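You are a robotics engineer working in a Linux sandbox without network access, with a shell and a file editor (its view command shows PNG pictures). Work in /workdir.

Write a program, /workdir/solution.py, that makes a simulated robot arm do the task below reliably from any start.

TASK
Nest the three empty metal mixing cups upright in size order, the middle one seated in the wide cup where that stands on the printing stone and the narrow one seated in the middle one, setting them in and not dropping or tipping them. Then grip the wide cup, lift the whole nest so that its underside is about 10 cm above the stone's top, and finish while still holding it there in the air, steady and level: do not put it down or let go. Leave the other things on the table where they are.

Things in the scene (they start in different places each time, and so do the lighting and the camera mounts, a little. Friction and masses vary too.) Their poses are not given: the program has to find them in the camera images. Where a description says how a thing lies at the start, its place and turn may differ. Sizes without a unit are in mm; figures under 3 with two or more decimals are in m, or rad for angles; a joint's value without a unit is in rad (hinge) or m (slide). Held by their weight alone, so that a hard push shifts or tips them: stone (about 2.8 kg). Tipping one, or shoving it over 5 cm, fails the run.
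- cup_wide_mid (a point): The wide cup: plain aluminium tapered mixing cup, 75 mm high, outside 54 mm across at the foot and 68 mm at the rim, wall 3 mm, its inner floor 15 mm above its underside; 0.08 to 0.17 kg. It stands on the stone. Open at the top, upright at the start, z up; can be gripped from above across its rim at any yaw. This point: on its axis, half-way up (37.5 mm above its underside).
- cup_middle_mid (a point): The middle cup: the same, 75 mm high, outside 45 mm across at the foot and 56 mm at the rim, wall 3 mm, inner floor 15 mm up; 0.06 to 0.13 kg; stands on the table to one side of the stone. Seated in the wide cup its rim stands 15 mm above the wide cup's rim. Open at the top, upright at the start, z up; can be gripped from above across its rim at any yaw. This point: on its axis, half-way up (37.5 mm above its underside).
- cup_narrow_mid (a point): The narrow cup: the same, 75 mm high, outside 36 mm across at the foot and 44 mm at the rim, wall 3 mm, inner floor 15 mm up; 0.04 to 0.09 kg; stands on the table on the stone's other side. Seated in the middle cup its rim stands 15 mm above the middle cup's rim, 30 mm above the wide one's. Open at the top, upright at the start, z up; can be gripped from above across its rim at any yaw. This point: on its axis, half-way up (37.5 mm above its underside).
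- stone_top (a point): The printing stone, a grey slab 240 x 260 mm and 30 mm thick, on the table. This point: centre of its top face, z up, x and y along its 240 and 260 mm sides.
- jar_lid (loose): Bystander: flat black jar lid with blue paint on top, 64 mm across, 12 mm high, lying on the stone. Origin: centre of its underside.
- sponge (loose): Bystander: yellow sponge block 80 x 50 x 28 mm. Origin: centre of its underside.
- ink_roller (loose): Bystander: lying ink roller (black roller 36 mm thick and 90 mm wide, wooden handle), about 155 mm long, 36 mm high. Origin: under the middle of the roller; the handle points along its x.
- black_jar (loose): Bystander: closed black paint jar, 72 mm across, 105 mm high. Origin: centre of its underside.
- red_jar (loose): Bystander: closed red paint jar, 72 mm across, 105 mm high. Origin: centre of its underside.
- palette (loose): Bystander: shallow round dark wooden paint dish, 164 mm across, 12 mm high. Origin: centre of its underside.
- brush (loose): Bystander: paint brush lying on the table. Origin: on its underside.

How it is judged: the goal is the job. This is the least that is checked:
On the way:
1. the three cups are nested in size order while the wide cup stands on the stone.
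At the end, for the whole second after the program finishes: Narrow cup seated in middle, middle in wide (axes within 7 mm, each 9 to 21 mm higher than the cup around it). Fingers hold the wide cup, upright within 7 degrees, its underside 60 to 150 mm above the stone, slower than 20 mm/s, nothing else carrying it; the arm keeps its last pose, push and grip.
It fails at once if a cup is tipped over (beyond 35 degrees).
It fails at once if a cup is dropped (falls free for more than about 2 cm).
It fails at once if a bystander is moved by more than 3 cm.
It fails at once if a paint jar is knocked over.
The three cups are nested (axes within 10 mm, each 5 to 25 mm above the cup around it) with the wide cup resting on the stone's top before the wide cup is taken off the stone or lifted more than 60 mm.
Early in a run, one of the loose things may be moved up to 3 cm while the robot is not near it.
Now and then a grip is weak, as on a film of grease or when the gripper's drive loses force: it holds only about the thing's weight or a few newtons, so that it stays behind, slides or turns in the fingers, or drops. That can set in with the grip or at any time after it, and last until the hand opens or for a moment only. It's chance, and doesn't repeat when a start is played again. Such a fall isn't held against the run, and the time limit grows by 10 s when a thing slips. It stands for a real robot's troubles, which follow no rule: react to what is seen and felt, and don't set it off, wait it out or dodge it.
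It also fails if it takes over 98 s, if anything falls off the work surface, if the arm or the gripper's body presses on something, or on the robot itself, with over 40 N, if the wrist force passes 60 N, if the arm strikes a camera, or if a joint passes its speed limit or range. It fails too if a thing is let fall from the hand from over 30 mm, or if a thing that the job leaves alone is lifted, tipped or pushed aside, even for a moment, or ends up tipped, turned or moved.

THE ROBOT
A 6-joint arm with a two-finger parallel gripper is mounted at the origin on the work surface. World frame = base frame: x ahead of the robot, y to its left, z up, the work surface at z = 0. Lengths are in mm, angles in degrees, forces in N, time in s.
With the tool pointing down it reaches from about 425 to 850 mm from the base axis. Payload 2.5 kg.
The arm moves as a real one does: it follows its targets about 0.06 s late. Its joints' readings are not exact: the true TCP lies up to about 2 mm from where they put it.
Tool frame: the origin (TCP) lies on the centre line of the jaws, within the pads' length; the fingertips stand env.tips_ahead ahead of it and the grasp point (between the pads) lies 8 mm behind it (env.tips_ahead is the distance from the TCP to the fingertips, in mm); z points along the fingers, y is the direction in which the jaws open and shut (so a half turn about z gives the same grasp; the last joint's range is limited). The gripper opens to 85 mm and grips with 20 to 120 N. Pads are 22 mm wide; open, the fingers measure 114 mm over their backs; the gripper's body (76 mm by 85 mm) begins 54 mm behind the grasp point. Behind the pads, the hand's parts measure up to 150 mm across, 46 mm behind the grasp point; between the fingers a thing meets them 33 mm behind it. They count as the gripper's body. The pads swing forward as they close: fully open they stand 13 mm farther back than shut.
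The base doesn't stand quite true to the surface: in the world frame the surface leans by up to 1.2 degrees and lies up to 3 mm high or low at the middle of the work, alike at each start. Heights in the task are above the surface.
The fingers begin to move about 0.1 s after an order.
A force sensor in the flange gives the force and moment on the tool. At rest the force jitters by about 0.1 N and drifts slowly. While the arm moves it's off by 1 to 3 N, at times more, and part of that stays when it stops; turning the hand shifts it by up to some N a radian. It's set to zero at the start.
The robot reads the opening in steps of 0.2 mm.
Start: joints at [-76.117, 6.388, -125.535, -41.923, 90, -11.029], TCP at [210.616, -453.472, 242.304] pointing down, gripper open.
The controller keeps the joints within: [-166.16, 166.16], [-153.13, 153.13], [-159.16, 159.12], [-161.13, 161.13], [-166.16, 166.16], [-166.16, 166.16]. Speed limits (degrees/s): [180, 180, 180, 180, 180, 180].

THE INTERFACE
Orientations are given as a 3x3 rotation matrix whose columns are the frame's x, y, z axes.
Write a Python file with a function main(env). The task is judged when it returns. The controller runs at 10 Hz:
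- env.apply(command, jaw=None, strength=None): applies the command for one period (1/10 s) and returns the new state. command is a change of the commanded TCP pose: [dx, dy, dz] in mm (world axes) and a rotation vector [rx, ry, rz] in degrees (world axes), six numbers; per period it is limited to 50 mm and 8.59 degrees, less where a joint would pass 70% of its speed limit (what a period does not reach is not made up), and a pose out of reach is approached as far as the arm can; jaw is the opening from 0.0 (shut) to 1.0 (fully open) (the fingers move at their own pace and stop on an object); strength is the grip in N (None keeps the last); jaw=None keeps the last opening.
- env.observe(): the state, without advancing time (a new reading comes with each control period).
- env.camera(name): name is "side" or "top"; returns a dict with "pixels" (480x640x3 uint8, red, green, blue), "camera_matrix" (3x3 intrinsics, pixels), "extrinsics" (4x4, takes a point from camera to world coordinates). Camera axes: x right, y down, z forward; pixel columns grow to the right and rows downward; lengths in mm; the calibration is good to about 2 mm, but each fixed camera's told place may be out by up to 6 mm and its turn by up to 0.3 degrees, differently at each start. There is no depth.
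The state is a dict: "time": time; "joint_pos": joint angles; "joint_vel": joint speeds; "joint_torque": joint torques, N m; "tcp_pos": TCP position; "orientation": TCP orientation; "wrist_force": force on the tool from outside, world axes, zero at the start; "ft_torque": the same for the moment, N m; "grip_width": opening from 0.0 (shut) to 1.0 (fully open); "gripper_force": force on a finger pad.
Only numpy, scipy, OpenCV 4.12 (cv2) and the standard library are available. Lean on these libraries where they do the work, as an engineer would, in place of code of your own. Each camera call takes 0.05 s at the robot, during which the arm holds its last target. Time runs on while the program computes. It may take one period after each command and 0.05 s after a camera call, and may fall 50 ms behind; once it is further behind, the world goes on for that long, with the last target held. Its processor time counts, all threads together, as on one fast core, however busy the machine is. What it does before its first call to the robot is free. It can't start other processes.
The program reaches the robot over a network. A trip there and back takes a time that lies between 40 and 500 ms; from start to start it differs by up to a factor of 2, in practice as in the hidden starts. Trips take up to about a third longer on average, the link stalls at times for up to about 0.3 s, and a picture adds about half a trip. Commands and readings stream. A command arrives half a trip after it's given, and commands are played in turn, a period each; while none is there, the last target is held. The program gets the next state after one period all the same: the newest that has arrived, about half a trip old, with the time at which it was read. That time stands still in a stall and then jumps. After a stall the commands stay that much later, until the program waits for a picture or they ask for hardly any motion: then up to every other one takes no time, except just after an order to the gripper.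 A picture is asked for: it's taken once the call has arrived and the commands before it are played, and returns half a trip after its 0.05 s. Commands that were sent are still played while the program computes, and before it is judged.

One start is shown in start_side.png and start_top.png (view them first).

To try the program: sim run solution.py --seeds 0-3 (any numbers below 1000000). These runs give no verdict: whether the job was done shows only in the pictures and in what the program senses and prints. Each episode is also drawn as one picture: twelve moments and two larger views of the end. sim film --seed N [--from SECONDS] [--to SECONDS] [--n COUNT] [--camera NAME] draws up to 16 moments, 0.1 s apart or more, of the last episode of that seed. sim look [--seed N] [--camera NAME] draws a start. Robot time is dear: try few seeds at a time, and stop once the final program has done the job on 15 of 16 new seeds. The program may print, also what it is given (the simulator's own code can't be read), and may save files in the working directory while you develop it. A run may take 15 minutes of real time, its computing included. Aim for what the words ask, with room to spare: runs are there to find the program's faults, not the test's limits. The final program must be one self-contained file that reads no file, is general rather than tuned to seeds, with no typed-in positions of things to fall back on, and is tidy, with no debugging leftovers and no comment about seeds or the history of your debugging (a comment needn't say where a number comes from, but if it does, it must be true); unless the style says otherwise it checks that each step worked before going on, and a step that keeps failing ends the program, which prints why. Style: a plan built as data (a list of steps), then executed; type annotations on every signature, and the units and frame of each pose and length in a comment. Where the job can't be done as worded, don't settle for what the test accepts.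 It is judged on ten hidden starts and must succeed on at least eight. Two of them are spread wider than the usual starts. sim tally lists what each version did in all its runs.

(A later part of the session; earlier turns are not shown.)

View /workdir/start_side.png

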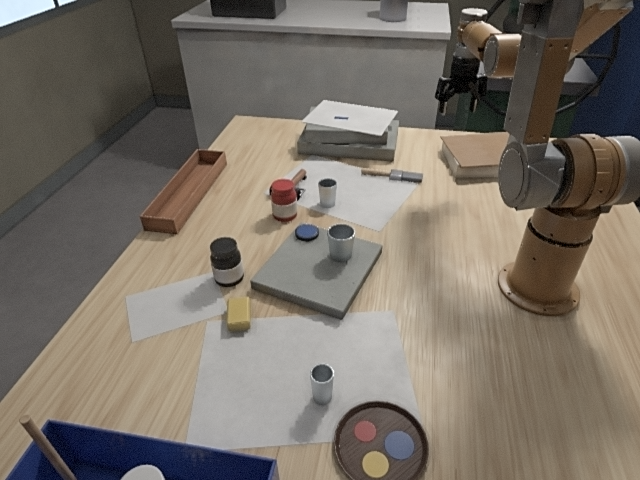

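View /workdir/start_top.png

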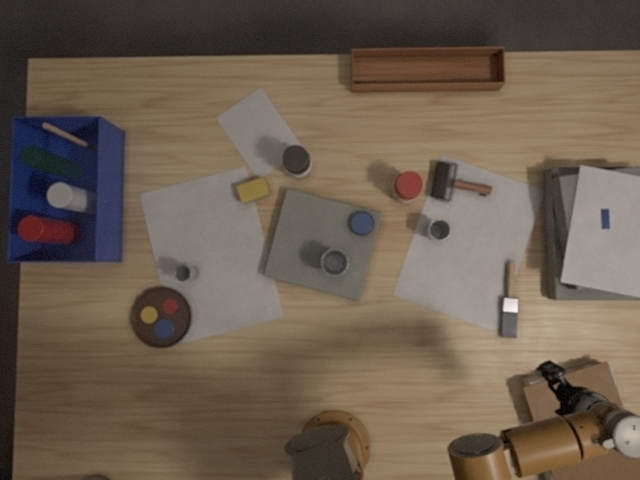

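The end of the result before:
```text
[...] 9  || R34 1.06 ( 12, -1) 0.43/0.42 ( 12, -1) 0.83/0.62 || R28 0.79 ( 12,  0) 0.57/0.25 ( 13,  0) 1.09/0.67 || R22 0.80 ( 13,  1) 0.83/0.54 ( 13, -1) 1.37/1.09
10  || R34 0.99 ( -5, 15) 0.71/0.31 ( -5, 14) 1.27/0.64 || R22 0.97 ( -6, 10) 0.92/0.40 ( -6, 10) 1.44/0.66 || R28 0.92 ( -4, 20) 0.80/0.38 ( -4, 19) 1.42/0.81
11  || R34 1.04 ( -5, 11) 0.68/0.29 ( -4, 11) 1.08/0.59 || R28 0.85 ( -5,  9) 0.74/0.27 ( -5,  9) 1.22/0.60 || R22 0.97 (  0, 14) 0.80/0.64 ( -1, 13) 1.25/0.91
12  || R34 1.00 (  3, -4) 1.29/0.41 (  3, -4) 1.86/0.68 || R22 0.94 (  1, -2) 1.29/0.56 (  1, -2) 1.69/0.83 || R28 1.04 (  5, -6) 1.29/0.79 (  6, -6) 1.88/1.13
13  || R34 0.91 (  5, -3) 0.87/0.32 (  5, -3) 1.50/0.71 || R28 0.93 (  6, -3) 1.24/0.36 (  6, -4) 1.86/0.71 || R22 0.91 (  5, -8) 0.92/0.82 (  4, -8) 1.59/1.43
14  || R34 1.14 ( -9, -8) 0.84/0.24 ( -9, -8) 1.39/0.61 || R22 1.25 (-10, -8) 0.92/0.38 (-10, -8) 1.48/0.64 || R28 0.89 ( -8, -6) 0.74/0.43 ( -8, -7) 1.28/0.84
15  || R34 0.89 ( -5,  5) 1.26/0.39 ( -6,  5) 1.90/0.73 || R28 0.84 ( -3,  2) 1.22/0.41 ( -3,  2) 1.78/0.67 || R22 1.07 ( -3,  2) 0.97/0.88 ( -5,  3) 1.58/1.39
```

```bash
cd /workdir; cat > solution.py <<'E'
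"""Nest three mixing cups on the printing stone, then lift the nest and hold it.

Units and frames: lengths are in mm, angles in degrees, forces in N, times in s. Points are in
the world (base) frame unless a comment says otherwise. A "level" is the height of a cup's
underside above the table. The tool always points down, so a pose is a TCP point and a yaw (the
heading of the tool's x axis); the jaws move at right angles to that heading.

The top camera gives each cup's distance from the side camera and the side camera gives its
bearing. The jaws are kept across the side camera's line of sight: a cup then stays in view
between the fingers, and since the grip centres it, it reveals that camera's bearing error.
"""
from __future__ import annotations

from dataclasses import dataclass
from typing import Any, Callable

import cv2
import numpy as np
from scipy import ndimage

Array = np.ndarray
UP = np.array([0.0, 0.0, 1.0])


@dataclass(frozen=True)
class Cup:
    name: str
    rim_radius: float   # mm, outside
    foot_radius: float  # mm, outside
    nest_level: float   # mm above the table, in the finished nest
    strength: float     # N, the grip used on it


# The things (mm).
STONE_HEIGHT, CUP_HEIGHT, CUP_FLOOR, CUP_WALL = 30.0, 75.0, 15.0, 3.0
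JAR_RADIUS, JAR_HEIGHT = 36.0, 105.0
WIDE = Cup("wide cup", 34.0, 27.0, STONE_HEIGHT, 50.0)
MIDDLE = Cup("middle cup", 28.0, 22.5, STONE_HEIGHT + CUP_FLOOR, 25.0)
NARROW = Cup("narrow cup", 22.0, 18.0, STONE_HEIGHT + 2 * CUP_FLOOR, 25.0)
CUPS = (WIDE, MIDDLE, NARROW)  # outermost first

# The robot.
HOME = np.array([210.616, -453.472, 242.304])  # mm, start TCP; clear of both cameras' views
TABLE_PLANE = (-0.44, 0.00135, -0.0089)        # z = a + b x + c y (mm), measured by touch
PERIOD = 0.1                                   # s
FULL_OPENING = 85.0                            # mm
FINGER_SWING = 13.0                            # mm the pads stand farther back open than shut

# The motions.
GRIP_DEPTH = 10.0    # mm of fingertip below the rim: clears the next rim, 15 mm lower
HOVER = 45.0         # mm above a grip pose, for a look at the cup
ENTRY_GAP = 25.0     # mm between a carried cup's foot and the rim it is about to enter
TRAVEL_Z = 215.0     # mm, TCP height at which a carried cup clears the jars and the nest
LIFT_HEIGHT = 100.0  # mm, the nest's underside above the stone at the end
CRASH_FORCE, BUMP_FORCE, TOUCH_FORCE = 20.0, 6.0, 3.0  # N
MAX_TRIES = 4        # failures of one step that end the program

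# The search.
SEARCH_X, SEARCH_Y = (220.0, 880.0), (-620.0, 620.0)  # mm, the part of the table in reach
MIN_TOP_SCORE, MIN_SIDE_SCORE = 0.4, 0.55


class StepFailed(Exception):
    """A step did not do what it should."""


# ------------------------------------------------------------------------------ geometry

def table_z(x: Any, y: Any) -> Any:
    """World z (mm) of the table's surface at world x, y (mm)."""
    return TABLE_PLANE[0] + TABLE_PLANE[1] * x + TABLE_PLANE[2] * y


def at_z(point: Array, z: float) -> Array:
    """The point (mm) moved to the world height z (mm)."""
    return np.array([point[0], point[1], z])


def heading(yaw: float) -> Array:
    """Horizontal unit vector of a yaw (degrees)."""
    return np.array([np.cos(np.radians(yaw)), np.sin(np.radians(yaw)), 0.0])


def square(centre: Array, reach: float, step: float) -> Array:
    """A horizontal grid of points (N x 3, mm) up to `reach` mm to each side of `centre`."""
    ticks = np.arange(-reach, reach + step / 2, step)
    return centre + np.stack(np.meshgrid(ticks, ticks, [0.0]), axis=-1).reshape(-1, 3)


def table_grid(height: float, step: float) -> Array:
    """A grid (rows x columns x 3, mm) over the search area, `height` mm above the table."""
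    x, y = np.meshgrid(np.arange(*SEARCH_X, step), np.arange(*SEARCH_Y, step))
    return np.stack([x, y, table_z(x, y) + height], axis=-1)


def pad_setback(opening: float) -> float:
    """How far (mm, tool frame) the pads stand behind their shut place at an opening (mm)."""
    return FINGER_SWING * (opening / FULL_OPENING) ** 2.5


# ------------------------------------------------------------------------------ vision

RING = np.array([heading(angle) for angle in range(0, 360, 10)])


def soften(contrast: Array) -> Array:
    """Squash a log-brightness contrast into -1..1, so that one glint cannot win a match."""
    return contrast / (np.abs(contrast) + 0.1)


class View:
    """A calibrated picture: the mean of some frames from one camera."""

    def __init__(self, frames: list[dict[str, Array]]) -> None:
        self.rgb = np.mean([frame["pixels"] for frame in frames], axis=0, dtype=np.float32)
        self.log_rgb = np.log(self.rgb + 10)
        self.log_grey = np.log(self.rgb.mean(axis=2) + 10)
        self.brightness = float(np.median(self.rgb[160:].mean(axis=2)))
        pose = frames[0]["extrinsics"]
        self.eye = pose[:3, 3]  # mm
        self.matrix = frames[0]["camera_matrix"] @ np.linalg.inv(pose)[:3]

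    def project(self, points: Array) -> Array:
        """Pixels (column, row) of world points (mm)."""
        rays = points @ self.matrix[:, :3].T + self.matrix[:, 3]
        return (rays[..., :2] / rays[..., 2:]).astype(np.float32)

    @staticmethod
    def sample(image: Array, pixels: Array) -> Array:
        """The image's values at a 2-D array of pixels."""
        return cv2.remap(image, pixels.astype(np.float32), None, cv2.INTER_LINEAR,
                         borderMode=cv2.BORDER_REPLICATE)

    def axes(self, point: Array) -> tuple[Array, Array]:
        """Horizontal unit vectors along and across the line of sight to a point (mm)."""
        along = at_z(point - self.eye, 0.0)
        along /= np.linalg.norm(along)
        return along, np.cross(UP, along)

    def colour(self, points: Array) -> Array:
        """Mean red, green and blue at world points (N x 3, mm)."""
        return self.sample(self.rgb, self.project(points[None])).mean(axis=(0, 1))

    def is_paint(self, rgb: Array) -> Array:
        """Whether colours are the black or the red of a paint jar."""
        black = rgb.max(axis=-1) < 0.62 * self.brightness
        return black | (rgb[..., 0] > 1.75 * rgb[..., 1])

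    def rim_score(self, cup: Cup, centres: Array, offset: float) -> Array:
        """How well rims at `centres` (N x 3, mm) show as a bright ring round a darker mouth.

        The ring is compared with what lies `offset` pixels to either side of it.
        """
        pixels = self.project(centres[:, None] + RING * (cup.rim_radius - CUP_WALL / 2))
        outline = pixels[len(pixels) // 2]
        tangent = np.roll(outline, -1, axis=0) - np.roll(outline, 1, axis=0)
        outward = np.stack([-tangent[:, 1], tangent[:, 0]], axis=1)
        outward *= offset / np.linalg.norm(outward, axis=1, keepdims=True)
        ring, inside, outside = (self.sample(self.log_grey, pixels + side * outward)
                                 for side in (0, -1, 1))
        return (soften(ring - inside) + 0.5 * soften(np.maximum(ring - outside, 0))).mean(axis=1)

    def outline_score(self, cup: Cup, centres: Array) -> Array:
        """How well the flanks and foot of cups with rims at `centres` (N x 3, mm) show as edges."""
        along, across = self.axes(centres.mean(axis=0))
        share = np.linspace(0.15, 0.9, 10)[:, None]
        radius = cup.rim_radius + (cup.foot_radius - cup.rim_radius) * share
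        arc = np.linspace(-0.9, 0.9, 10)[:, None]
        foot = cup.foot_radius * (across * np.sin(arc) - along * np.cos(arc)) - CUP_HEIGHT * UP
        edges = [(side * across * radius - share * CUP_HEIGHT * UP, (0.8, 0.0)) for side in (-1, 1)]
        scores = []
        for points, normal in edges + [(foot, (0.0, 0.8))]:
            pixels = self.project(centres[:, None] + points)
            jump = self.sample(self.log_rgb, pixels + normal) - self.sample(self.log_rgb, pixels - normal)
            scores.append(soften(np.sqrt((jump ** 2).mean(axis=-1))).mean(axis=1))
        return np.mean(scores, axis=0)


def best_point(score: Callable[[Array], Array], guess: Array, reach: float) -> tuple[Array, float]:
    """The best-scoring point (mm) at the height of `guess` and within `reach` mm, and its score."""
    for span, step in ((reach, 1.5), (1.5, 0.25)):
        points = square(guess, span, step)
        scores = score(points)
        guess = points[scores.argmax()]
    return guess, float(scores.max())


def fit_from_top(top: View, cup: Cup, guess: Array, reach: float) -> tuple[Array, float]:
    """The cup's rim centre (mm) as the top camera places it, and the match's score."""
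    return best_point(lambda points: top.rim_score(cup, points, 2.2), guess, reach)


def fit_from_side(side: View, cup: Cup, guess: Array, reach: float,
                  outline: bool = True) -> tuple[Array, float]:
    """The same for the side camera. A cup inside another shows no outline: only its rim counts."""
    def score(points: Array) -> Array:
        rim = side.rim_score(cup, points, 1.6)
        return rim + side.outline_score(cup, points) if outline else 1.6 * rim
    return best_point(score, guess, reach)


def rim_candidates(top: View, cup: Cup, level: float, count: int = 10) -> list[Array]:
    """The places (mm) anywhere on the table that look most like the cup's rim from above."""
    step = 2.0  # mm
    grid = table_grid(level + CUP_HEIGHT, step)
    plan = top.sample(top.log_grey, top.project(grid))
    rows, columns = plan.shape
    middle = np.array([columns - 1, rows - 1]) / 2
    radius = cup.rim_radius - CUP_WALL / 2
    votes = np.zeros_like(plan)
    for direction in RING[::2, :2]:
        ring, inside = (cv2.getRectSubPix(plan, (columns, rows), tuple(middle + direction * r / step))
                        for r in (radius, radius - 6.0))
        votes += soften(ring - inside)
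    peaks = votes == ndimage.maximum_filter(votes, 9)
    return list(grid[peaks][np.argsort(-votes[peaks])[:count]])


@dataclass
class Match:
    """A cup seen by both cameras; each puts the rim centre (mm) somewhere a little different."""
    level: float  # mm above the table
    from_top: Array
    from_side: Array
    score: float


def match_cup(top: View, side: View, cup: Cup, level: float, shift: Array,
              reach: float) -> list[Match]:
    """Bare metal cups of this size and level that both cameras see.

    The side camera's place must lie within `reach` mm of the top camera's plus `shift` (mm).
    """
    nested = level > STONE_HEIGHT
    matches = []
    for guess in rim_candidates(top, cup, level):
        from_top, top_score = fit_from_top(top, cup, guess, 3.0)
        mouth = top.colour(from_top + RING * cup.rim_radius / 2)
        if top_score < MIN_TOP_SCORE or np.ptp(mouth) > 0.27 * mouth.max():
            continue
        from_side, side_score = fit_from_side(side, cup, from_top + shift, reach, not nested)
        front = from_side - side.axes(from_side)[0] * cup.rim_radius
        wall = side.colour(front - np.outer(np.linspace(8.0, 25.0, 6), UP))
        if side_score >= MIN_SIDE_SCORE and wall.mean() > 0.5 * side.brightness:
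            matches.append(Match(level, from_top, from_side, 2 * top_score + side_score))
    return matches


def find_jars(top: View, side: View) -> list[Array]:
    """Centres (mm) of the jars' lids: round black or red patches that both cameras agree on."""
    grid = table_grid(JAR_HEIGHT, 4.0)
    paint = top.is_paint(top.sample(top.rgb, top.project(grid))).astype(np.uint8)
    lids = cv2.morphologyEx(paint, cv2.MORPH_OPEN, cv2.getStructuringElement(cv2.MORPH_ELLIPSE, (11, 11)))
    labels, count = ndimage.label(lids)
    centres = [grid[labels == label].mean(axis=0) for label in range(1, count + 1)]
    return [c for c in centres if side.is_paint(side.colour(c - 12.0 * UP + 10.0 * RING))]


# ------------------------------------------------------------------------------ the arm

class Arm:
    """Streams smooth, force-watched motions and keeps track of the commanded pose."""

    def __init__(self, env: Any) -> None:
        self.env = env
        self.state: dict[str, Any] = env.observe()
        self.target = HOME.copy()  # mm, commanded TCP
        x_axis = self.state["orientation"][:, 0]
        self.yaw = float(np.degrees(np.arctan2(x_axis[1], x_axis[0])))  # degrees, commanded
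        self.held_width: float | None = None  # mm; while set, the grip is watched

    @property
    def tcp(self) -> Array:
        """Measured TCP (mm)."""
        return np.array(self.state["tcp_pos"])

    @property
    def force(self) -> Array:
        """Force on the tool (N, world axes)."""
        return np.array(self.state["wrist_force"])

    @property
    def width(self) -> float:
        """Opening of the jaws (mm)."""
        return FULL_OPENING * float(self.state["grip_width"])

    def command(self, target: Array, yaw: float, **gripper: float) -> None:
        """Command a pose (mm, degrees) for one period."""
        self.state = self.env.apply([*(target - self.target), 0.0, 0.0, yaw - self.yaw], **gripper)
        self.target, self.yaw = np.array(target), yaw

    def step(self, target: Array, yaw: float) -> None:
        """One period towards a pose (mm, degrees); fails on a collision or a lost grip."""
        self.command(target, yaw)
        if np.linalg.norm(self.force) > CRASH_FORCE:
            self.command(self.tcp + 2.0 * UP, self.yaw)
            raise StepFailed("the hand ran into something")
        if self.held_width is not None and self.width < self.held_width - 4.0:
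            self.held_width = None
            raise StepFailed("the cup slipped out of the fingers")

    def move(self, goal: Array, speed: float, yaw: float | None = None) -> None:
        """Swing round the base to a pose (mm, degrees) at a mean speed (mm/s)."""
        start, end = (np.array([np.hypot(p[0], p[1]), np.arctan2(p[1], p[0]), p[2], turn])
                      for p, turn in ((self.target, self.yaw), (goal, self.yaw if yaw is None else yaw)))
        length = np.linalg.norm((end - start)[:3] * [1.0, max(start[0], end[0]), 1.0])
        duration = max(length / speed, np.sqrt(length / 150.0), abs(end[3] - start[3]) / 40.0, PERIOD)
        periods = int(np.ceil(duration / PERIOD))
        for period in range(1, periods + 1):
            radius, azimuth, z, turn = start + (end - start) * (1 - np.cos(np.pi * period / periods)) / 2
            self.step(np.array([radius * np.cos(azimuth), radius * np.sin(azimuth), z]), turn)

    def settle(self) -> None:
        """Wait until the TCP stands at the commanded point."""
        for _ in range(20):
            before, then = self.tcp, self.state["time"]
            self.step(self.target, self.yaw)
            still = self.state["time"] > then and np.linalg.norm(self.tcp - before) < 0.5
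            if still and np.linalg.norm(self.tcp - self.target) < 0.8:
                return
        if np.linalg.norm(self.tcp - self.target) > 2.5:
            self.target = self.tcp
            raise StepFailed("the arm did not reach its target")

    def descend(self, z: float, speed: float, limit: float) -> bool:
        """Go straight down to world z (mm) at `speed` (mm/s); True if it stopped on a touch.

        A touch is an upward force of `limit` N. The command never runs far ahead of the
        readings, so that a stalled link cannot turn a touch into a hard push.
        """
        baseline, lead = self.force[2], 1.5 + 0.35 * speed
        for _ in range(int((self.target[2] - z) / speed / PERIOD * 2) + 20):
            lowest = min(max(z, self.tcp[2] - lead), self.target[2])
            self.step(at_z(self.target, max(self.target[2] - speed * PERIOD, lowest)), self.yaw)
            if self.force[2] - baseline > limit:
                self.command(at_z(self.target, self.tcp[2] + 0.4), self.yaw)
                return True
            if self.tcp[2] < z + 0.4:
                break
        return False

    def set_jaws(self, opening: float, strength: float) -> None:
        """Move the jaws to an opening (mm) with a grip (N), and wait until they stop."""
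        ordered, widths = self.state["time"], {}
        for _ in range(30):
            self.command(self.target, self.yaw, jaw=opening / FULL_OPENING, strength=strength)
            widths[self.state["time"]] = self.width
            steady = len(widths) > 2 and np.ptp(list(widths.values())[-3:]) < 0.5
            if abs(self.width - opening) < 1.0 or (steady and self.state["time"] > ordered + 0.9):
                return

    def look(self, camera: str, frames: int = 1) -> View:
        """Take a picture, standing still."""
        view = View([self.env.camera(camera) for _ in range(frames)])
        self.state = self.env.observe()
        return view


# ------------------------------------------------------------------------------ the job

@dataclass
class Place:
    """Where a cup stands."""
    level: float      # mm, its underside above the table
    from_side: Array  # mm, its rim centre as the side camera places it
    range_fix: float  # mm to add to that along the side camera's line of sight


class Job:
    """The steps of the task, and what is known of the scene."""

    def __init__(self, env: Any) -> None:
        self.arm = Arm(env)
        self.home_yaw = self.arm.yaw             # degrees
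        self.tips_ahead = float(env.tips_ahead)  # mm, tool frame, jaws shut
        self.side: View                          # the newest side picture
        self.places: dict[Cup, Place] = {}
        self.jars: list[Array] = []              # mm, centres of the lids
        self.camera_shift: Array | None = None   # mm, side camera's places minus top camera's
        self.bearing_fix = 0.0                   # mm to add across the side camera's line of sight
        self.set_down_at: Array | None = None    # mm, TCP at which the held cup would stand safely

    # What is known.

    def is_nested(self, cup: Cup) -> bool:
        return cup in self.places and self.places[cup].level == cup.nest_level

    def rim(self, cup: Cup) -> Array:
        """The best estimate of a standing cup's rim centre (mm)."""
        place = self.places[cup]
        along, across = self.side.axes(place.from_side)
        return place.from_side + along * place.range_fix + across * self.bearing_fix

    def tcp_above_rim(self, cup: Cup) -> Array:
        """From a gripped cup's rim centre to the TCP (mm)."""
        return UP * (self.tips_ahead - pad_setback(2 * cup.rim_radius) - GRIP_DEPTH)

    def facing_yaw(self, point: Array) -> float:
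        """The yaw (degrees) that lays the jaws across the side camera's view of a point (mm)."""
        along = self.side.axes(point)[0]
        return float(np.degrees(np.arctan2(along[1], along[0])))

    def clear_yaw(self, point: Array) -> float:
        """The yaw (degrees) nearest the facing one that keeps the open fingers off the jars."""
        def room(yaw: float) -> float:
            hand = point + np.outer(np.linspace(-48.0, 48.0, 13), heading(yaw + 90.0))
            gaps = [np.linalg.norm((hand - jar)[:, :2], axis=1).min() - JAR_RADIUS for jar in self.jars]
            return min(gaps + [35.0])
        return max((self.facing_yaw(point) + turn for turn in sorted(range(-60, 61, 10), key=abs)), key=room)

    # Looking.

    def survey(self) -> None:
        """Find the cups and the jars with both cameras, the arm out of the way."""
        top, self.side = self.arm.look("top", 2), self.arm.look("side", 2)
        self.jars = find_jars(top, self.side)
        matches = self.match_at_start(top) if self.camera_shift is None else self.match_again(top)
        for cup, match in matches.items():
            along = self.side.axes(match.from_side)[0]
            blend = match.from_top + 0.35 * self.camera_shift  # the top camera judges range better
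            self.places[cup] = Place(match.level, match.from_side, float((blend - match.from_side) @ along))

    def match_at_start(self, top: View) -> dict[Cup, Match]:
        """Match the three separate cups and learn by how much the cameras disagree."""
        found: dict[Cup, Match] = {}
        for cup, level in ((WIDE, STONE_HEIGHT), (MIDDLE, 0.0), (NARROW, 0.0)):
            found[cup] = self.choose(cup, match_cup(top, self.side, cup, level, np.zeros(3), 24.0), found)
        self.camera_shift = np.mean([m.from_side - m.from_top for m in found.values()], axis=0)
        self.bearing_fix = -0.5 * float(self.camera_shift @ self.side.axes(found[WIDE].from_side)[1])
        return found

    def match_again(self, top: View) -> dict[Cup, Match]:
        """Match the cups after a mishap: each may be on the table, on the stone or in the nest."""
        found: dict[Cup, Match] = {}
        for cup, inner in ((NARROW, None), (MIDDLE, NARROW), (WIDE, MIDDLE)):
            if inner is not None and found[inner].level == inner.nest_level:
                seen, below = found[inner], CUP_FLOOR * UP
                found[cup] = Match(cup.nest_level, seen.from_top - below, seen.from_side - below, seen.score)
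                continue
            levels = {cup.nest_level} if self.is_nested(cup) else {0.0, STONE_HEIGHT, cup.nest_level}
            if cup is NARROW and not self.is_nested(MIDDLE):
                levels = {self.places[cup].level}
            matches = [match for level in levels
                       for match in match_cup(top, self.side, cup, level, self.camera_shift, 7.5)]
            found[cup] = self.choose(cup, matches, found)
        return found

    @staticmethod
    def choose(cup: Cup, matches: list[Match], taken: dict[Cup, Match]) -> Match:
        """The best match that is not one of the cups already found."""
        free = [match for match in matches
                if all(np.linalg.norm((match.from_top - other.from_top)[:2]) > 35.0 for other in taken.values())]
        if not free:
            raise StepFailed(f"the {cup.name} is not seen standing upright")
        return max(free, key=lambda match: match.score)

    def look_from_side(self) -> None:
        self.arm.settle()
        self.side = self.arm.look("side")

    def sight(self, cup: Cup, guess: Array, reach: float, outline: bool = True) -> Array:
        """The cup's rim centre (mm) in the newest side picture, within `reach` mm of a guess."""
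        from_side, score = fit_from_side(self.side, cup, guess, reach, outline)
        if score < MIN_SIDE_SCORE:
            raise StepFailed(f"the {cup.name} is not seen where it should be")
        return from_side

    def update(self, cup: Cup, reach: float) -> float:
        """Place a standing cup anew from the newest side picture; returns how far it moved (mm)."""
        place = self.places[cup]
        before = place.from_side
        place.from_side = self.sight(cup, before, reach, place.level <= STONE_HEIGHT)
        return float(np.linalg.norm(place.from_side - before))

    def held_offset(self, cup: Cup, range_fix: float) -> float:
        """Sight the held cup and renew the bearing fix from it.

        Returns how much farther from the camera (mm) it seems than the hand. A cup that has
        slid down in the fingers seems nearer.
        """
        rim = self.arm.tcp - self.tcp_above_rim(cup)
        along, across = self.side.axes(rim)
        from_side = self.sight(cup, rim - along * range_fix - across * self.bearing_fix, 15.0)
        if abs(self.arm.yaw - self.facing_yaw(rim)) < 5.0:
            self.bearing_fix = float((rim - from_side) @ across)
        return float((from_side - rim) @ along) + range_fix

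    # Acting.

    def travel(self, point: Array, speed: float) -> None:
        """Rise clear of everything and swing to above a point (mm), facing the side camera."""
        self.arm.move(at_z(self.arm.target, max(TRAVEL_Z, self.arm.target[2])), speed)
        self.arm.move(at_z(point, TRAVEL_Z), speed, self.facing_yaw(point))

    def grip(self, cup: Cup, guide: Cup) -> None:
        """Grip a cup across its rim. `guide` is the topmost cup standing in it, or the cup itself."""
        arm = self.arm

        def grip_point() -> Array:
            drop = self.places[guide].level - self.places[cup].level
            return self.rim(guide) - drop * UP + self.tcp_above_rim(cup)

        if np.linalg.norm((arm.target - grip_point())[:2]) > 20.0:
            self.travel(grip_point(), 300.0)
        arm.move(grip_point() + HOVER * UP, 200.0, self.facing_yaw(grip_point()))
        self.look_from_side()
        self.update(guide, 39.0)
        yaw = self.clear_yaw(grip_point())
        arm.move(grip_point() + HOVER * UP, 100.0, yaw)
        arm.move(grip_point() + 14.0 * UP, 100.0)
        if arm.descend(grip_point()[2], 15.0, BUMP_FORCE):
            raise StepFailed(f"the hand touched something on its way down to the {cup.name}")
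        self.look_from_side()
        if abs(yaw - self.facing_yaw(grip_point())) < 5.0 and self.update(guide, 12.0) > 5.0:
            raise StepFailed(f"the {cup.name} has moved")
        arm.set_jaws(0.0, cup.strength)
        self.set_down_at = arm.target.copy()
        if not -6.0 < arm.width - 2 * cup.rim_radius < 3.0:
            raise StepFailed(f"the jaws stopped at {arm.width:.0f} mm, not on the {cup.name}")
        arm.held_width = arm.width

    def pick(self, cup: Cup) -> None:
        """Grip a cup and raise it a little, to see that it comes along."""
        self.grip(cup, cup)
        range_fix = self.places[cup].range_fix
        self.arm.move(self.arm.target + 15.0 * UP, 30.0)
        self.look_from_side()
        offset = self.held_offset(cup, range_fix)
        if offset < -6.0:
            raise StepFailed(f"the {cup.name} slid in the fingers")

    def seat(self, cup: Cup, host: Cup) -> None:
        """Carry the held cup to its host, line the two up, set it on the host's floor, let go."""
        arm = self.arm

        def seat_point() -> Array:
            return self.rim(host) + CUP_FLOOR * UP + self.tcp_above_rim(cup)

        depth = CUP_HEIGHT - CUP_FLOOR  # mm from entering the host to standing in it
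        self.travel(seat_point(), 250.0)
        arm.move(seat_point() + (depth + ENTRY_GAP) * UP, 100.0)
        self.look_from_side()
        self.update(host, 39.0)
        offset = self.held_offset(cup, self.places[host].range_fix)
        seat = seat_point() - self.side.axes(seat_point())[0] * np.clip(offset / 2, -3.0, 3.0)
        arm.move(seat + (depth + 12.0) * UP, 60.0, self.clear_yaw(seat))
        if arm.descend(seat[2] + depth - 5.0, 12.0, BUMP_FORCE):
            raise StepFailed(f"the {cup.name} caught on the rim of the {host.name}")
        if arm.descend(seat[2] + 12.0, 25.0, BUMP_FORCE):
            raise StepFailed(f"the {cup.name} jammed in the {host.name}")
        self.set_down_at = seat
        self.set_down()
        arm.move(arm.target + HOVER * UP, 100.0, self.facing_yaw(seat))
        outer = self.places[host]
        self.places[cup] = Place(cup.nest_level, outer.from_side + CUP_FLOOR * UP, outer.range_fix)
        self.look_from_side()
        if self.update(cup, 12.0) > 8.0:
            raise StepFailed(f"the {cup.name} is not seated in the {host.name}")

    def set_down(self) -> None:
        """Lower the held cup the last bit until it stands, and open the hand."""
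        floor = self.set_down_at[2]
        if not self.arm.descend(floor + 3.0, 8.0, TOUCH_FORCE):
            self.arm.descend(floor - 2.5, 4.0, TOUCH_FORCE)
        self.arm.held_width = None
        self.arm.set_jaws(FULL_OPENING, MIDDLE.strength)
        self.set_down_at = None

    def lift_nest(self) -> None:
        """Grip the wide cup, raise the nest and see that it hangs where it was gripped."""
        self.grip(WIDE, NARROW)
        arm, place = self.arm, self.places[NARROW]
        self.look_from_side()
        self.update(NARROW, 9.0)
        gripped_at = arm.tcp
        for height in (15.0, LIFT_HEIGHT):
            arm.move(at_z(arm.target, gripped_at[2] + height), 60.0)
            self.look_from_side()
            expected = place.from_side + arm.tcp - gripped_at
            if np.linalg.norm(self.sight(NARROW, expected, 12.0, outline=False) - expected) > 5.0:
                raise StepFailed("the nest slid in the fingers")
        arm.settle()

    def recover(self) -> None:
        """Put down whatever is still held, and take the open hand out of the cameras' way."""
        arm = self.arm
        if arm.held_width is not None:
            if np.linalg.norm((arm.target - self.set_down_at)[:2]) > 5.0:
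                self.travel(self.set_down_at, 250.0)
            arm.move(at_z(self.set_down_at, min(arm.target[2], self.set_down_at[2] + 12.0)), 100.0)
            self.set_down()
        elif arm.width < 30.0:  # shut fingers may hang inside a cup's mouth
            arm.move(arm.target + HOVER * UP, 150.0)
        arm.set_jaws(FULL_OPENING, MIDDLE.strength)
        arm.move(at_z(arm.target, max(TRAVEL_Z, arm.target[2])), 250.0)
        arm.move(HOME, 350.0, self.home_yaw)
        arm.settle()


# ------------------------------------------------------------------------------ the plan

@dataclass(frozen=True)
class Step:
    name: str
    action: Callable[..., None]      # a method of Job; raises StepFailed if its check fails
    cups: tuple[Cup, ...] = ()       # its arguments
    unless_nested: Cup | None = None  # the step is skipped once this cup is in the nest


PLAN = [
    Step("find the cups", Job.survey),
    Step("pick up the middle cup", Job.pick, (MIDDLE,), unless_nested=MIDDLE),
    Step("seat the middle cup", Job.seat, (MIDDLE, WIDE), unless_nested=MIDDLE),
    Step("pick up the narrow cup", Job.pick, (NARROW,), unless_nested=NARROW),
    Step("seat the narrow cup", Job.seat, (NARROW, MIDDLE), unless_nested=NARROW),
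    Step("lift the nest", Job.lift_nest),
]
RECOVERY = Step("clear the way for a new look", Job.recover)


def main(env: Any) -> None:
    """Execute the plan. After a failed step, recover and go through the plan again."""
    job, pending, failures = Job(env), list(PLAN), []
    while pending:
        step = pending.pop(0)
        if step.unless_nested is not None and job.is_nested(step.unless_nested):
            continue
        try:
            step.action(job, *step.cups)
        except StepFailed as failure:
            print(f"{job.arm.state['time']:.1f} s: could not {step.name}: {failure}")
            failures.append(step)
            if failures.count(step) >= MAX_TRIES:
                print(f"Giving up: this step has failed {MAX_TRIES} times.")
                return
            pending = [RECOVERY, *PLAN]
    print(f"{job.arm.state['time']:.1f} s: holding the nest above the stone.")
E
cat > dev/off.py <<'E'
import sys,pickle,glob,time,numpy as np
sys.path.insert(0,'/workdir'); import solution as S
np.set_printoptions(linewidth=220,precision=1,suppress=True)
fs=sorted(glob.glob('data/cap_*.pkl')); GT=pickle.load(open('data/gt.pk','rb'))
for i,f in enumerate(fs):
    d=pickle.load(open(f,'rb')); t=S.View([d['top',0],d['top',1]]); s=S.View([d['side',0],d['side',1]]); line='';t0=time.process_time()
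    for cup,l in((S.WIDE,30),(S.MIDDLE,0),(S.NARROW,0)):
        m=sorted(S.match_cup(t,s,cup,l,np.zeros(3),24),key=lambda m:-m.score)[:2]
        line+=' || '+' '.join('%s(%d,%d) %.2f'%('*' if min(np.linalg.norm((x.from_top-g)[:2]) for g in GT[i])<8 else '',*x.from_top[:2],x.score) for x in m)
        x=m[0]; front=x.from_side-s.axes(x.from_side)[0]*cup.rim_radius; mo=t.colour(x.from_top+S.RING*cup.rim_radius/2)
        line+=' w%.2f s%.2f'%(s.colour(front-np.outer(np.linspace(8,25,6),S.UP)).mean()/s.brightness,np.ptp(mo)/mo.max())
    J=S.find_jars(t,s)
    print(i,line,[(int(j[0]),int(j[1]),round(float(s.colour(j-12*S.UP+10*S.RING).mean()/s.brightness),2)) for j in J],'%.2f'%(time.process_time()-t0))
E
python3 dev/off.py; python3 -c "
import numpy as np
for w in (44,56,68,85): print(w,(56.9-np.sqrt(57.15**2-(w/2-4.9)**2))*13/13.9,13*(w/85)**2.5)"
```

```text
0  || *(482,76) 3.33 (564,412) 1.58 w0.78 s0.08 || *(567,424) 3.11 (561,399) 2.48 w1.00 s0.07 || *(499,-219) 3.25 (562,412) 2.29 w0.79 s0.09 [(553, -526, 0.5), (726, -175, 0.68), (674, 120, 0.41)] 0.23
1  || *(441,87) 3.17 (669,-357) 1.97 w0.91 s0.07 || *(576,-357) 3.12 (570,-336) 2.46 w0.90 s0.06 || *(415,211) 3.43 (572,-348) 2.50 w1.01 s0.09 [(676, -148, 0.31), (723, -56, 0.62)] 0.21
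2  || *(605,-58) 3.38 (664,-306) 1.98 w0.92 s0.06 || *(532,232) 3.36 (508,-373) 2.29 w1.15 s0.07 || *(516,-370) 3.30 (665,-297) 2.50 w1.03 s0.07 [(790, -24, 0.77), (806, 603, 0.28)] 0.24
3  || *(547,150) 3.07 (633,-277) 2.09 w1.15 s0.10 || *(540,-377) 2.93 *(546,147) 2.23 w1.11 s0.10 || *(509,366) 3.34 (539,-369) 2.29 w1.24 s0.12 [(774, 35, 0.68), (695, 112, 0.33)] 0.24
4  || (704,-208) 1.80 (404,-390) 1.71 w0.72 s0.27 || *(512,404) 3.01 (510,381) 2.26 w1.12 s0.11 || *(561,-291) 3.14 (659,-216) 2.17 w0.88 s0.11 [(726, -99, 0.47), (705, 184, 0.67), (528, 605, 0.41)] 0.16
5  || *(537,43) 2.93 (557,-263) 1.83 w0.81 s0.03 || *(472,-194) 3.10 (536,237) 2.06 w0.86 s0.03 || *(537,248) 3.31 (463,-201) 2.13 w1.13 s0.03 [(769, 19, 0.71), (723, 195, 0.39)] 0.23
6  || *(515,-32) 3.49 (426,196) 1.73 w0.86 s0.03 || *(432,209) 3.11 (474,-208) 2.15 w1.14 s0.03 || *(482,-212) 3.28 *(432,203) 2.26 w0.82 s0.04 [(751, -58, 0.81), (805, 606, 0.27)] 0.26
7  || *(433,62) 3.28 (527,14) 1.81 w0.90 s0.10 || *(353,-386) 2.91 (363,280) 1.81 w1.04 s0.13 || *(354,293) 3.24 (357,-377) 2.29 w1.08 s0.13 [(500, -537, 0.48), (572, -536, 0.56), (785, -81, 0.28), (706, 65, 0.73), (530, 605, 0.29)] 0.19
8  || *(454,166) 3.38 (520,-371) 2.01 w0.88 s0.04 || *(399,299) 3.18 (556,-353) 2.15 w0.98 s0.03 || *(486,-207) 3.04 (574,-331) 2.41 w0.99 s0.05 [(715, -198, 0.77), (698, -35, 0.54), (802, 602, 0.38), (564, 603, 0.31)] 0.21
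9  || *(438,-11) 2.94 (676,-149) 2.11 w0.68 s0.09 || *(556,233) 2.67 (634,-328) 2.23 w0.93 s0.10 || *(453,-359) 2.98 (641,-332) 2.29 w0.99 s0.12 [(687, -152, 0.54)] 0.26
10  || *(492,20) 3.24 (511,-38) 1.79 w0.76 s0.13 || *(532,-206) 3.26 (492,221) 1.88 w0.71 s0.16 || *(490,231) 3.38 (541,-208) 2.34 w1.10 s0.20 [(751, -34, 0.63), (750, 104, 0.41)] 0.18
11  || *(482,-40) 3.16 (726,46) 2.64 w0.78 s0.06 || *(586,343) 2.92 (633,-299) 1.98 w1.09 s0.08 || *(400,-186) 3.19 *(583,335) 2.14 w0.84 s0.09 [(518, -530, 0.52), (728, -92, 0.68), (722, 42, 0.49)] 0.22
12  || *(570,77) 3.87 (589,-232) 2.10 w0.73 s0.05 || *(536,-174) 3.97 (593,-234) 2.52 w1.00 s0.06 || *(473,332) 3.59 *(533,-168) 2.91 w1.06 s0.06 [(498, -526, 0.55), (752, 79, 0.43), (800, 605, 0.26), (580, 606, 0.25)] 0.20
13  || *(436,154) 3.32 (522,-374) 2.39 w0.90 s0.04 || *(644,284) 3.74 (631,271) 2.94 w0.97 s0.04 || *(470,-388) 3.40 *(639,277) 2.56 w1.06 s0.06 [(731, -124, 0.7), (810, 608, 0.3)] 0.26
14  || *(481,227) 3.67 (481,165) 2.21 w1.02 s0.05 || *(532,-291) 3.06 (531,-275) 2.25 w1.04 s0.06 || *(507,358) 3.98 (532,-284) 2.22 w1.14 s0.08 [(773, -91, 0.4), (767, 35, 0.77)] 0.21
15  || *(565,13) 3.68 (668,-288) 1.73 w0.77 s0.10 || *(485,427) 3.48 (574,8) 2.24 w0.84 s0.11 || *(496,-373) 3.73 (479,-338) 2.72 w1.23 s0.12 [(818, 608, 0.28)] 0.25
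44 2.21490370960914 2.5062692705267176
56 4.3269988244571405 4.580006617864446
68 7.214057924409047 7.441634229119301
85 12.963449351930816 13.0
```

```bash
cd /workdir; cat > dev/j.py <<'E'
import sys,pickle,glob,time,numpy as np,cv2
sys.path.insert(0,'/workdir'); import solution as S
from scipy import ndimage
fs=sorted(glob.glob('data/cap_*.pkl')); out=[]
for i,f in enumerate(fs):
    d=pickle.load(open(f,'rb')); t=S.View([d['top',0],d['top',1]]); s=S.View([d['side',0],d['side',1]])
    g=S.table_grid(105,4.); a=t.sample(t.rgb,t.project(g)); b=s.sample(s.rgb,s.project(g-[0,0,12]))
    def p(v,c,k): return (c.max(-1)<k*v.brightness)|(c[...,0]>1.6*c[...,1])
    A=p(t,a,.8);B=p(s,b,.68)
    O=cv2.morphologyEx((A&B).astype(np.uint8),cv2.MORPH_OPEN,cv2.getStructuringElement(cv2.MORPH_ELLIPSE,(10,10)))
    im=a[...,::-1]*1.0; im[...,0]+=A*90; im[...,1]+=B*70; im[O>0]=255
    out.append(np.rot90(im.clip(0,255).astype(np.uint8).transpose(1,0,2),2))
cv2.imwrite('pics/j.png',cv2.resize(np.vstack([np.hstack(out[i:i+4]) for i in range(0,16,4)]),None,fx=1.5,fy=1.5))
E
python3 dev/j.py
```

View /workdir/pics/j.png

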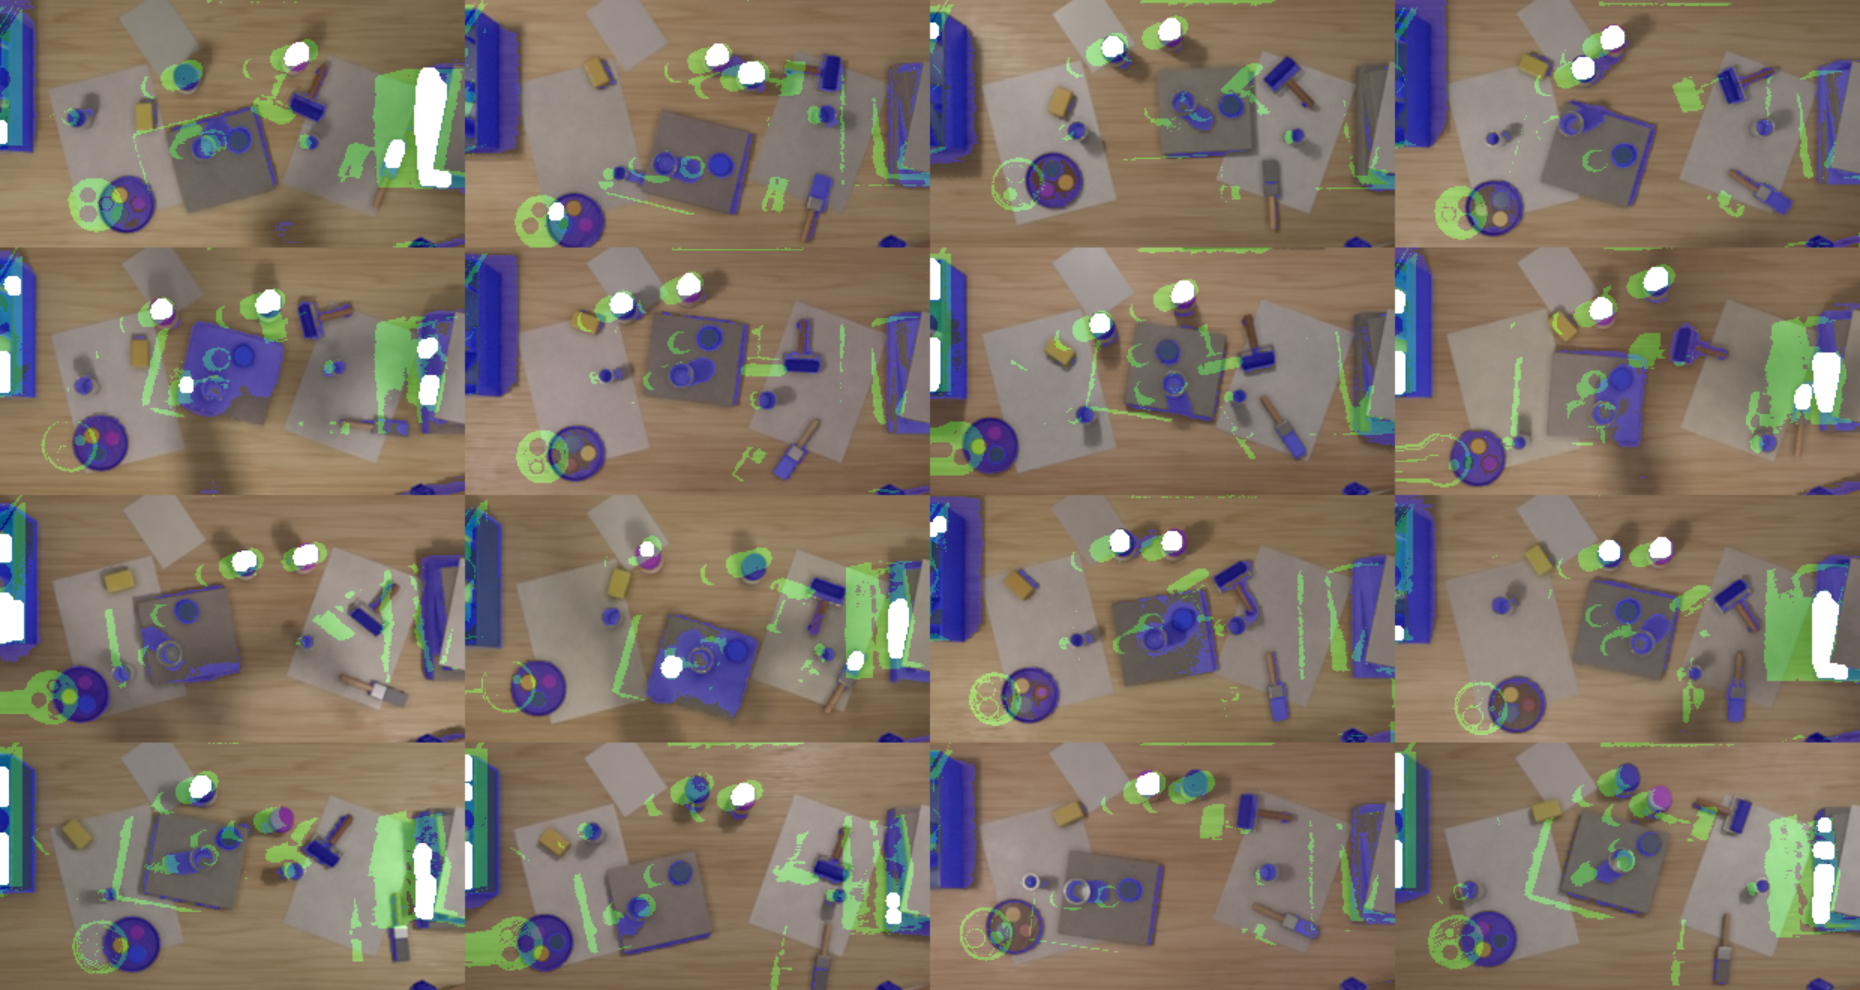

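```bash
cd /workdir; python3 - <<'E'
s=open('solution.py').read()
a=s.index("def rim_candidates"); b=s.index("@dataclass\nclass Match")
s=s[:a]+'''def round_patches(top: View, height: float, radii: tuple[float, ...], count: int) -> list[Array]:
    """The places (mm), `height` mm above the table, that look most like dark discs from above.

    `radii` (mm) lie inside the disc, on the brighter ring round it and, if a third is given,
    outside that ring. The green channel is used, in which red is as dark as black.
    """
    step = 2.0  # mm
    grid = table_grid(height, step)
    plan = top.sample(top.log_rgb[..., 1].copy(), top.project(grid))
    rows, columns = plan.shape
    middle = np.array([columns - 1, rows - 1]) / 2
    votes = np.zeros_like(plan)
    for direction in RING[::2, :2]:
        votes += ring_contrast(*(cv2.getRectSubPix(plan, (columns, rows), tuple(middle + direction * r / step))
                                 for r in radii))
    peaks = votes == ndimage.maximum_filter(votes, 15)
    return list(grid[peaks][np.argsort(-votes[peaks])[:count]])


'''+s[b:]
s=s.replace('''class View:
    """A calibrated''','''def ring_contrast(inside: Array, ring: Array, outside: Array | None = None) -> Array:
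    """How well log-brightnesses fit a bright ring round a darker inside, on any background."""
    bonus = 0.0 if outside is None else 0.5 * soften(np.maximum(ring - outside, 0.0))
    return soften(ring - inside) + bonus


class View:
    """A calibrated''')
a=s.index("        ring, inside, outside = (self.sample"); b=s.index("    def outline_score")
s=s[:a]+'''        return ring_contrast(*(self.sample(self.log_grey, pixels + side * outward)
                               for side in (-1, 0, 1))).mean(axis=1)

'''+s[b:]
a=s.index("    def is_paint"); b=s.index("    def rim_score")
s=s[:a]+'''    def front_colour(self, centre: Array, radius: float, depths: tuple[float, float]) -> Array:
        """Mean colour of a round thing's near wall between two depths (mm) below its top's centre."""
        front = centre - self.axes(centre)[0] * radius
        return self.colour(front - np.outer(np.linspace(*depths, 8), UP))

'''+s[b:]
s=s.replace("    for guess in rim_candidates(top, cup, level):","    ring = cup.rim_radius - CUP_WALL / 2\n    for guess in round_patches(top, level + CUP_HEIGHT, (ring - 6.0, ring, ring + 6.0), 20):")
s=s.replace('''        front = from_side - side.axes(from_side)[0] * cup.rim_radius
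        wall = side.colour(front - np.outer(np.linspace(8.0, 25.0, 6), UP))
''','''        wall = side.front_colour(from_side, cup.rim_radius, (8.0, 25.0))
''')
a=s.index("def find_jars"); b=s.index("# ------------------------------------------------------------------------------ the arm")
s=s[:a]+'''def find_jars(top: View, side: View) -> list[Array]:
    """Centres (mm) of the jars' lids: dark discs from above, with a white label from the side."""
    def label_contrast(lid: Array) -> float:
        shoulder, label = (side.front_colour(lid, JAR_RADIUS, depths)[1] for depths in ((8.0, 30.0), (58.0, 78.0)))
        return float(label / shoulder)
    lids = round_patches(top, JAR_HEIGHT, (JAR_RADIUS - 12.0, JAR_RADIUS + 3.0), 8)
    return [lid for lid in lids if label_contrast(lid) > 1.8]


'''+s[b:]
open('solution.py','w').write(s)
s=open('dev/off.py').read()
s=s.replace("round(float(s.colour(j-12*S.UP+10*S.RING).mean()/s.brightness),2)","round(float(s.front_colour(j,36,(58,78))[1]/s.front_colour(j,36,(8,30))[1]),2)")
open('dev/off.py','w').write(s)
E
python3 dev/off.py
```

```text
0  || *(482,76) 3.33 (534,40) 1.76 w0.78 s0.08 || *(567,424) 3.11 (561,399) 2.48 w1.00 s0.07 || *(499,-219) 3.25 (563,412) 2.28 w0.79 s0.09 [(674, 122, 2.74), (724, -176, 1.85)] 0.40
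1  || *(441,87) 3.17 (669,-357) 1.97 w0.91 s0.07 || *(576,-357) 3.12 (675,-138) 2.23 w0.90 s0.06 || *(415,211) 3.43 (572,-348) 2.50 w1.01 s0.09 [(678, -148, 3.33), (720, -60, 2.52), (832, 618, 3.26)] 0.38
2  || *(605,-58) 3.38 (664,-306) 1.98 w0.92 s0.06 || *(532,232) 3.36 (508,-373) 2.29 w1.15 s0.07 || *(516,-370) 3.30 (665,-297) 2.50 w1.03 s0.07 [(746, 126, 3.17), (788, -24, 2.65)] 0.38
3  || *(547,150) 3.07 (633,-277) 2.09 w1.15 s0.10 || *(540,-377) 2.93 *(546,147) 2.23 w1.11 s0.10 || *(509,366) 3.34 (539,-369) 2.29 w1.24 s0.12 [(694, 114, 2.76), (774, 36, 1.86)] 0.40
4  || *(502,47) 1.86 (704,-208) 1.80 w0.71 s0.10 || *(512,404) 3.01 (510,381) 2.26 w1.12 s0.11 || *(561,-291) 3.14 (659,-216) 2.17 w0.88 s0.11 [(726, -100, 2.21), (706, 184, 2.1)] 0.28
5  || *(537,43) 2.93 (575,-254) 1.82 w0.81 s0.03 || *(472,-194) 3.10 (536,237) 2.06 w0.86 s0.03 || *(537,248) 3.31 (463,-201) 2.13 w1.13 s0.03 [(722, 196, 2.63), (768, 20, 2.31)] 0.42
6  || *(515,-32) 3.49 (426,196) 1.73 w0.86 s0.03 || *(432,209) 3.11 (474,-208) 2.15 w1.14 s0.03 || *(482,-212) 3.28 *(432,203) 2.26 w0.82 s0.04 [(668, 158, 3.18), (750, -58, 2.77)] 0.33
7  || *(433,62) 3.28 (527,14) 1.81 w0.90 s0.10 || *(354,-386) 2.91 (363,280) 1.81 w1.04 s0.13 || *(354,293) 3.24 (357,-377) 2.29 w1.08 s0.13 [(786, -80, 2.83), (706, 66, 2.22)] 0.29
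8  || *(454,166) 3.38 (520,-371) 2.01 w0.88 s0.04 || *(399,298) 3.18 (556,-353) 2.15 w0.98 s0.03 || *(486,-207) 3.04 (574,-331) 2.41 w0.99 s0.05 [(698, -36, 1.92), (816, 610, 2.39)] 0.28
9  || *(438,-11) 2.94 (676,-149) 2.11 w0.68 s0.09 || *(556,233) 2.67 (634,-328) 2.23 w0.93 s0.10 || *(453,-359) 2.98 *(553,225) 2.10 w0.99 s0.12 [(686, -152, 1.97), (640, -332, 1.91)] 0.34
10  || *(492,20) 3.24 (511,-38) 1.79 w0.76 s0.13 || *(532,-206) 3.26 (492,221) 1.88 w0.71 s0.16 || *(490,231) 3.38 (542,-208) 2.34 w1.10 s0.20 [(750, 106, 1.87), (750, -34, 2.15)] 0.31
11  || *(482,-40) 3.16 (726,46) 2.64 w0.78 s0.06 || *(586,343) 2.92 (633,-299) 1.98 w1.09 s0.08 || *(400,-186) 3.19 *(583,335) 2.14 w0.84 s0.09 [(720, 46, 2.12)] 0.39
12  || *(570,77) 3.87 (589,-232) 2.10 w0.73 s0.05 || *(536,-174) 3.97 (593,-234) 2.52 w1.00 s0.06 || *(473,332) 3.59 *(533,-168) 2.91 w1.06 s0.06 [(754, 78, 3.78), (670, -128, 2.65), (824, 618, 2.22)] 0.37
13  || *(436,154) 3.32 (522,-374) 2.39 w0.90 s0.04 || *(644,284) 3.74 (465,-371) 2.37 w0.97 s0.04 || *(470,-388) 3.40 *(639,277) 2.56 w1.05 s0.06 [(752, -2, 3.85), (730, -124, 2.54), (530, -344, 1.89)] 0.34
14  || *(481,227) 3.67 (481,165) 2.21 w1.02 s0.05 || *(532,-291) 3.06 (505,310) 1.87 w1.04 s0.06 || *(507,358) 3.98 (532,-284) 2.22 w1.14 s0.08 [(770, -90, 2.78), (766, 34, 2.16)] 0.36
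15  || *(565,13) 3.68 (653,-522) 2.03 w0.77 s0.10 || *(485,427) 3.48 (574,8) 2.24 w0.84 s0.11 || *(496,-373) 3.73 (479,-338) 2.72 w1.23 s0.12 [(784, -2, 3.67), (724, -84, 2.94), (816, 618, 2.29)] 0.34
```

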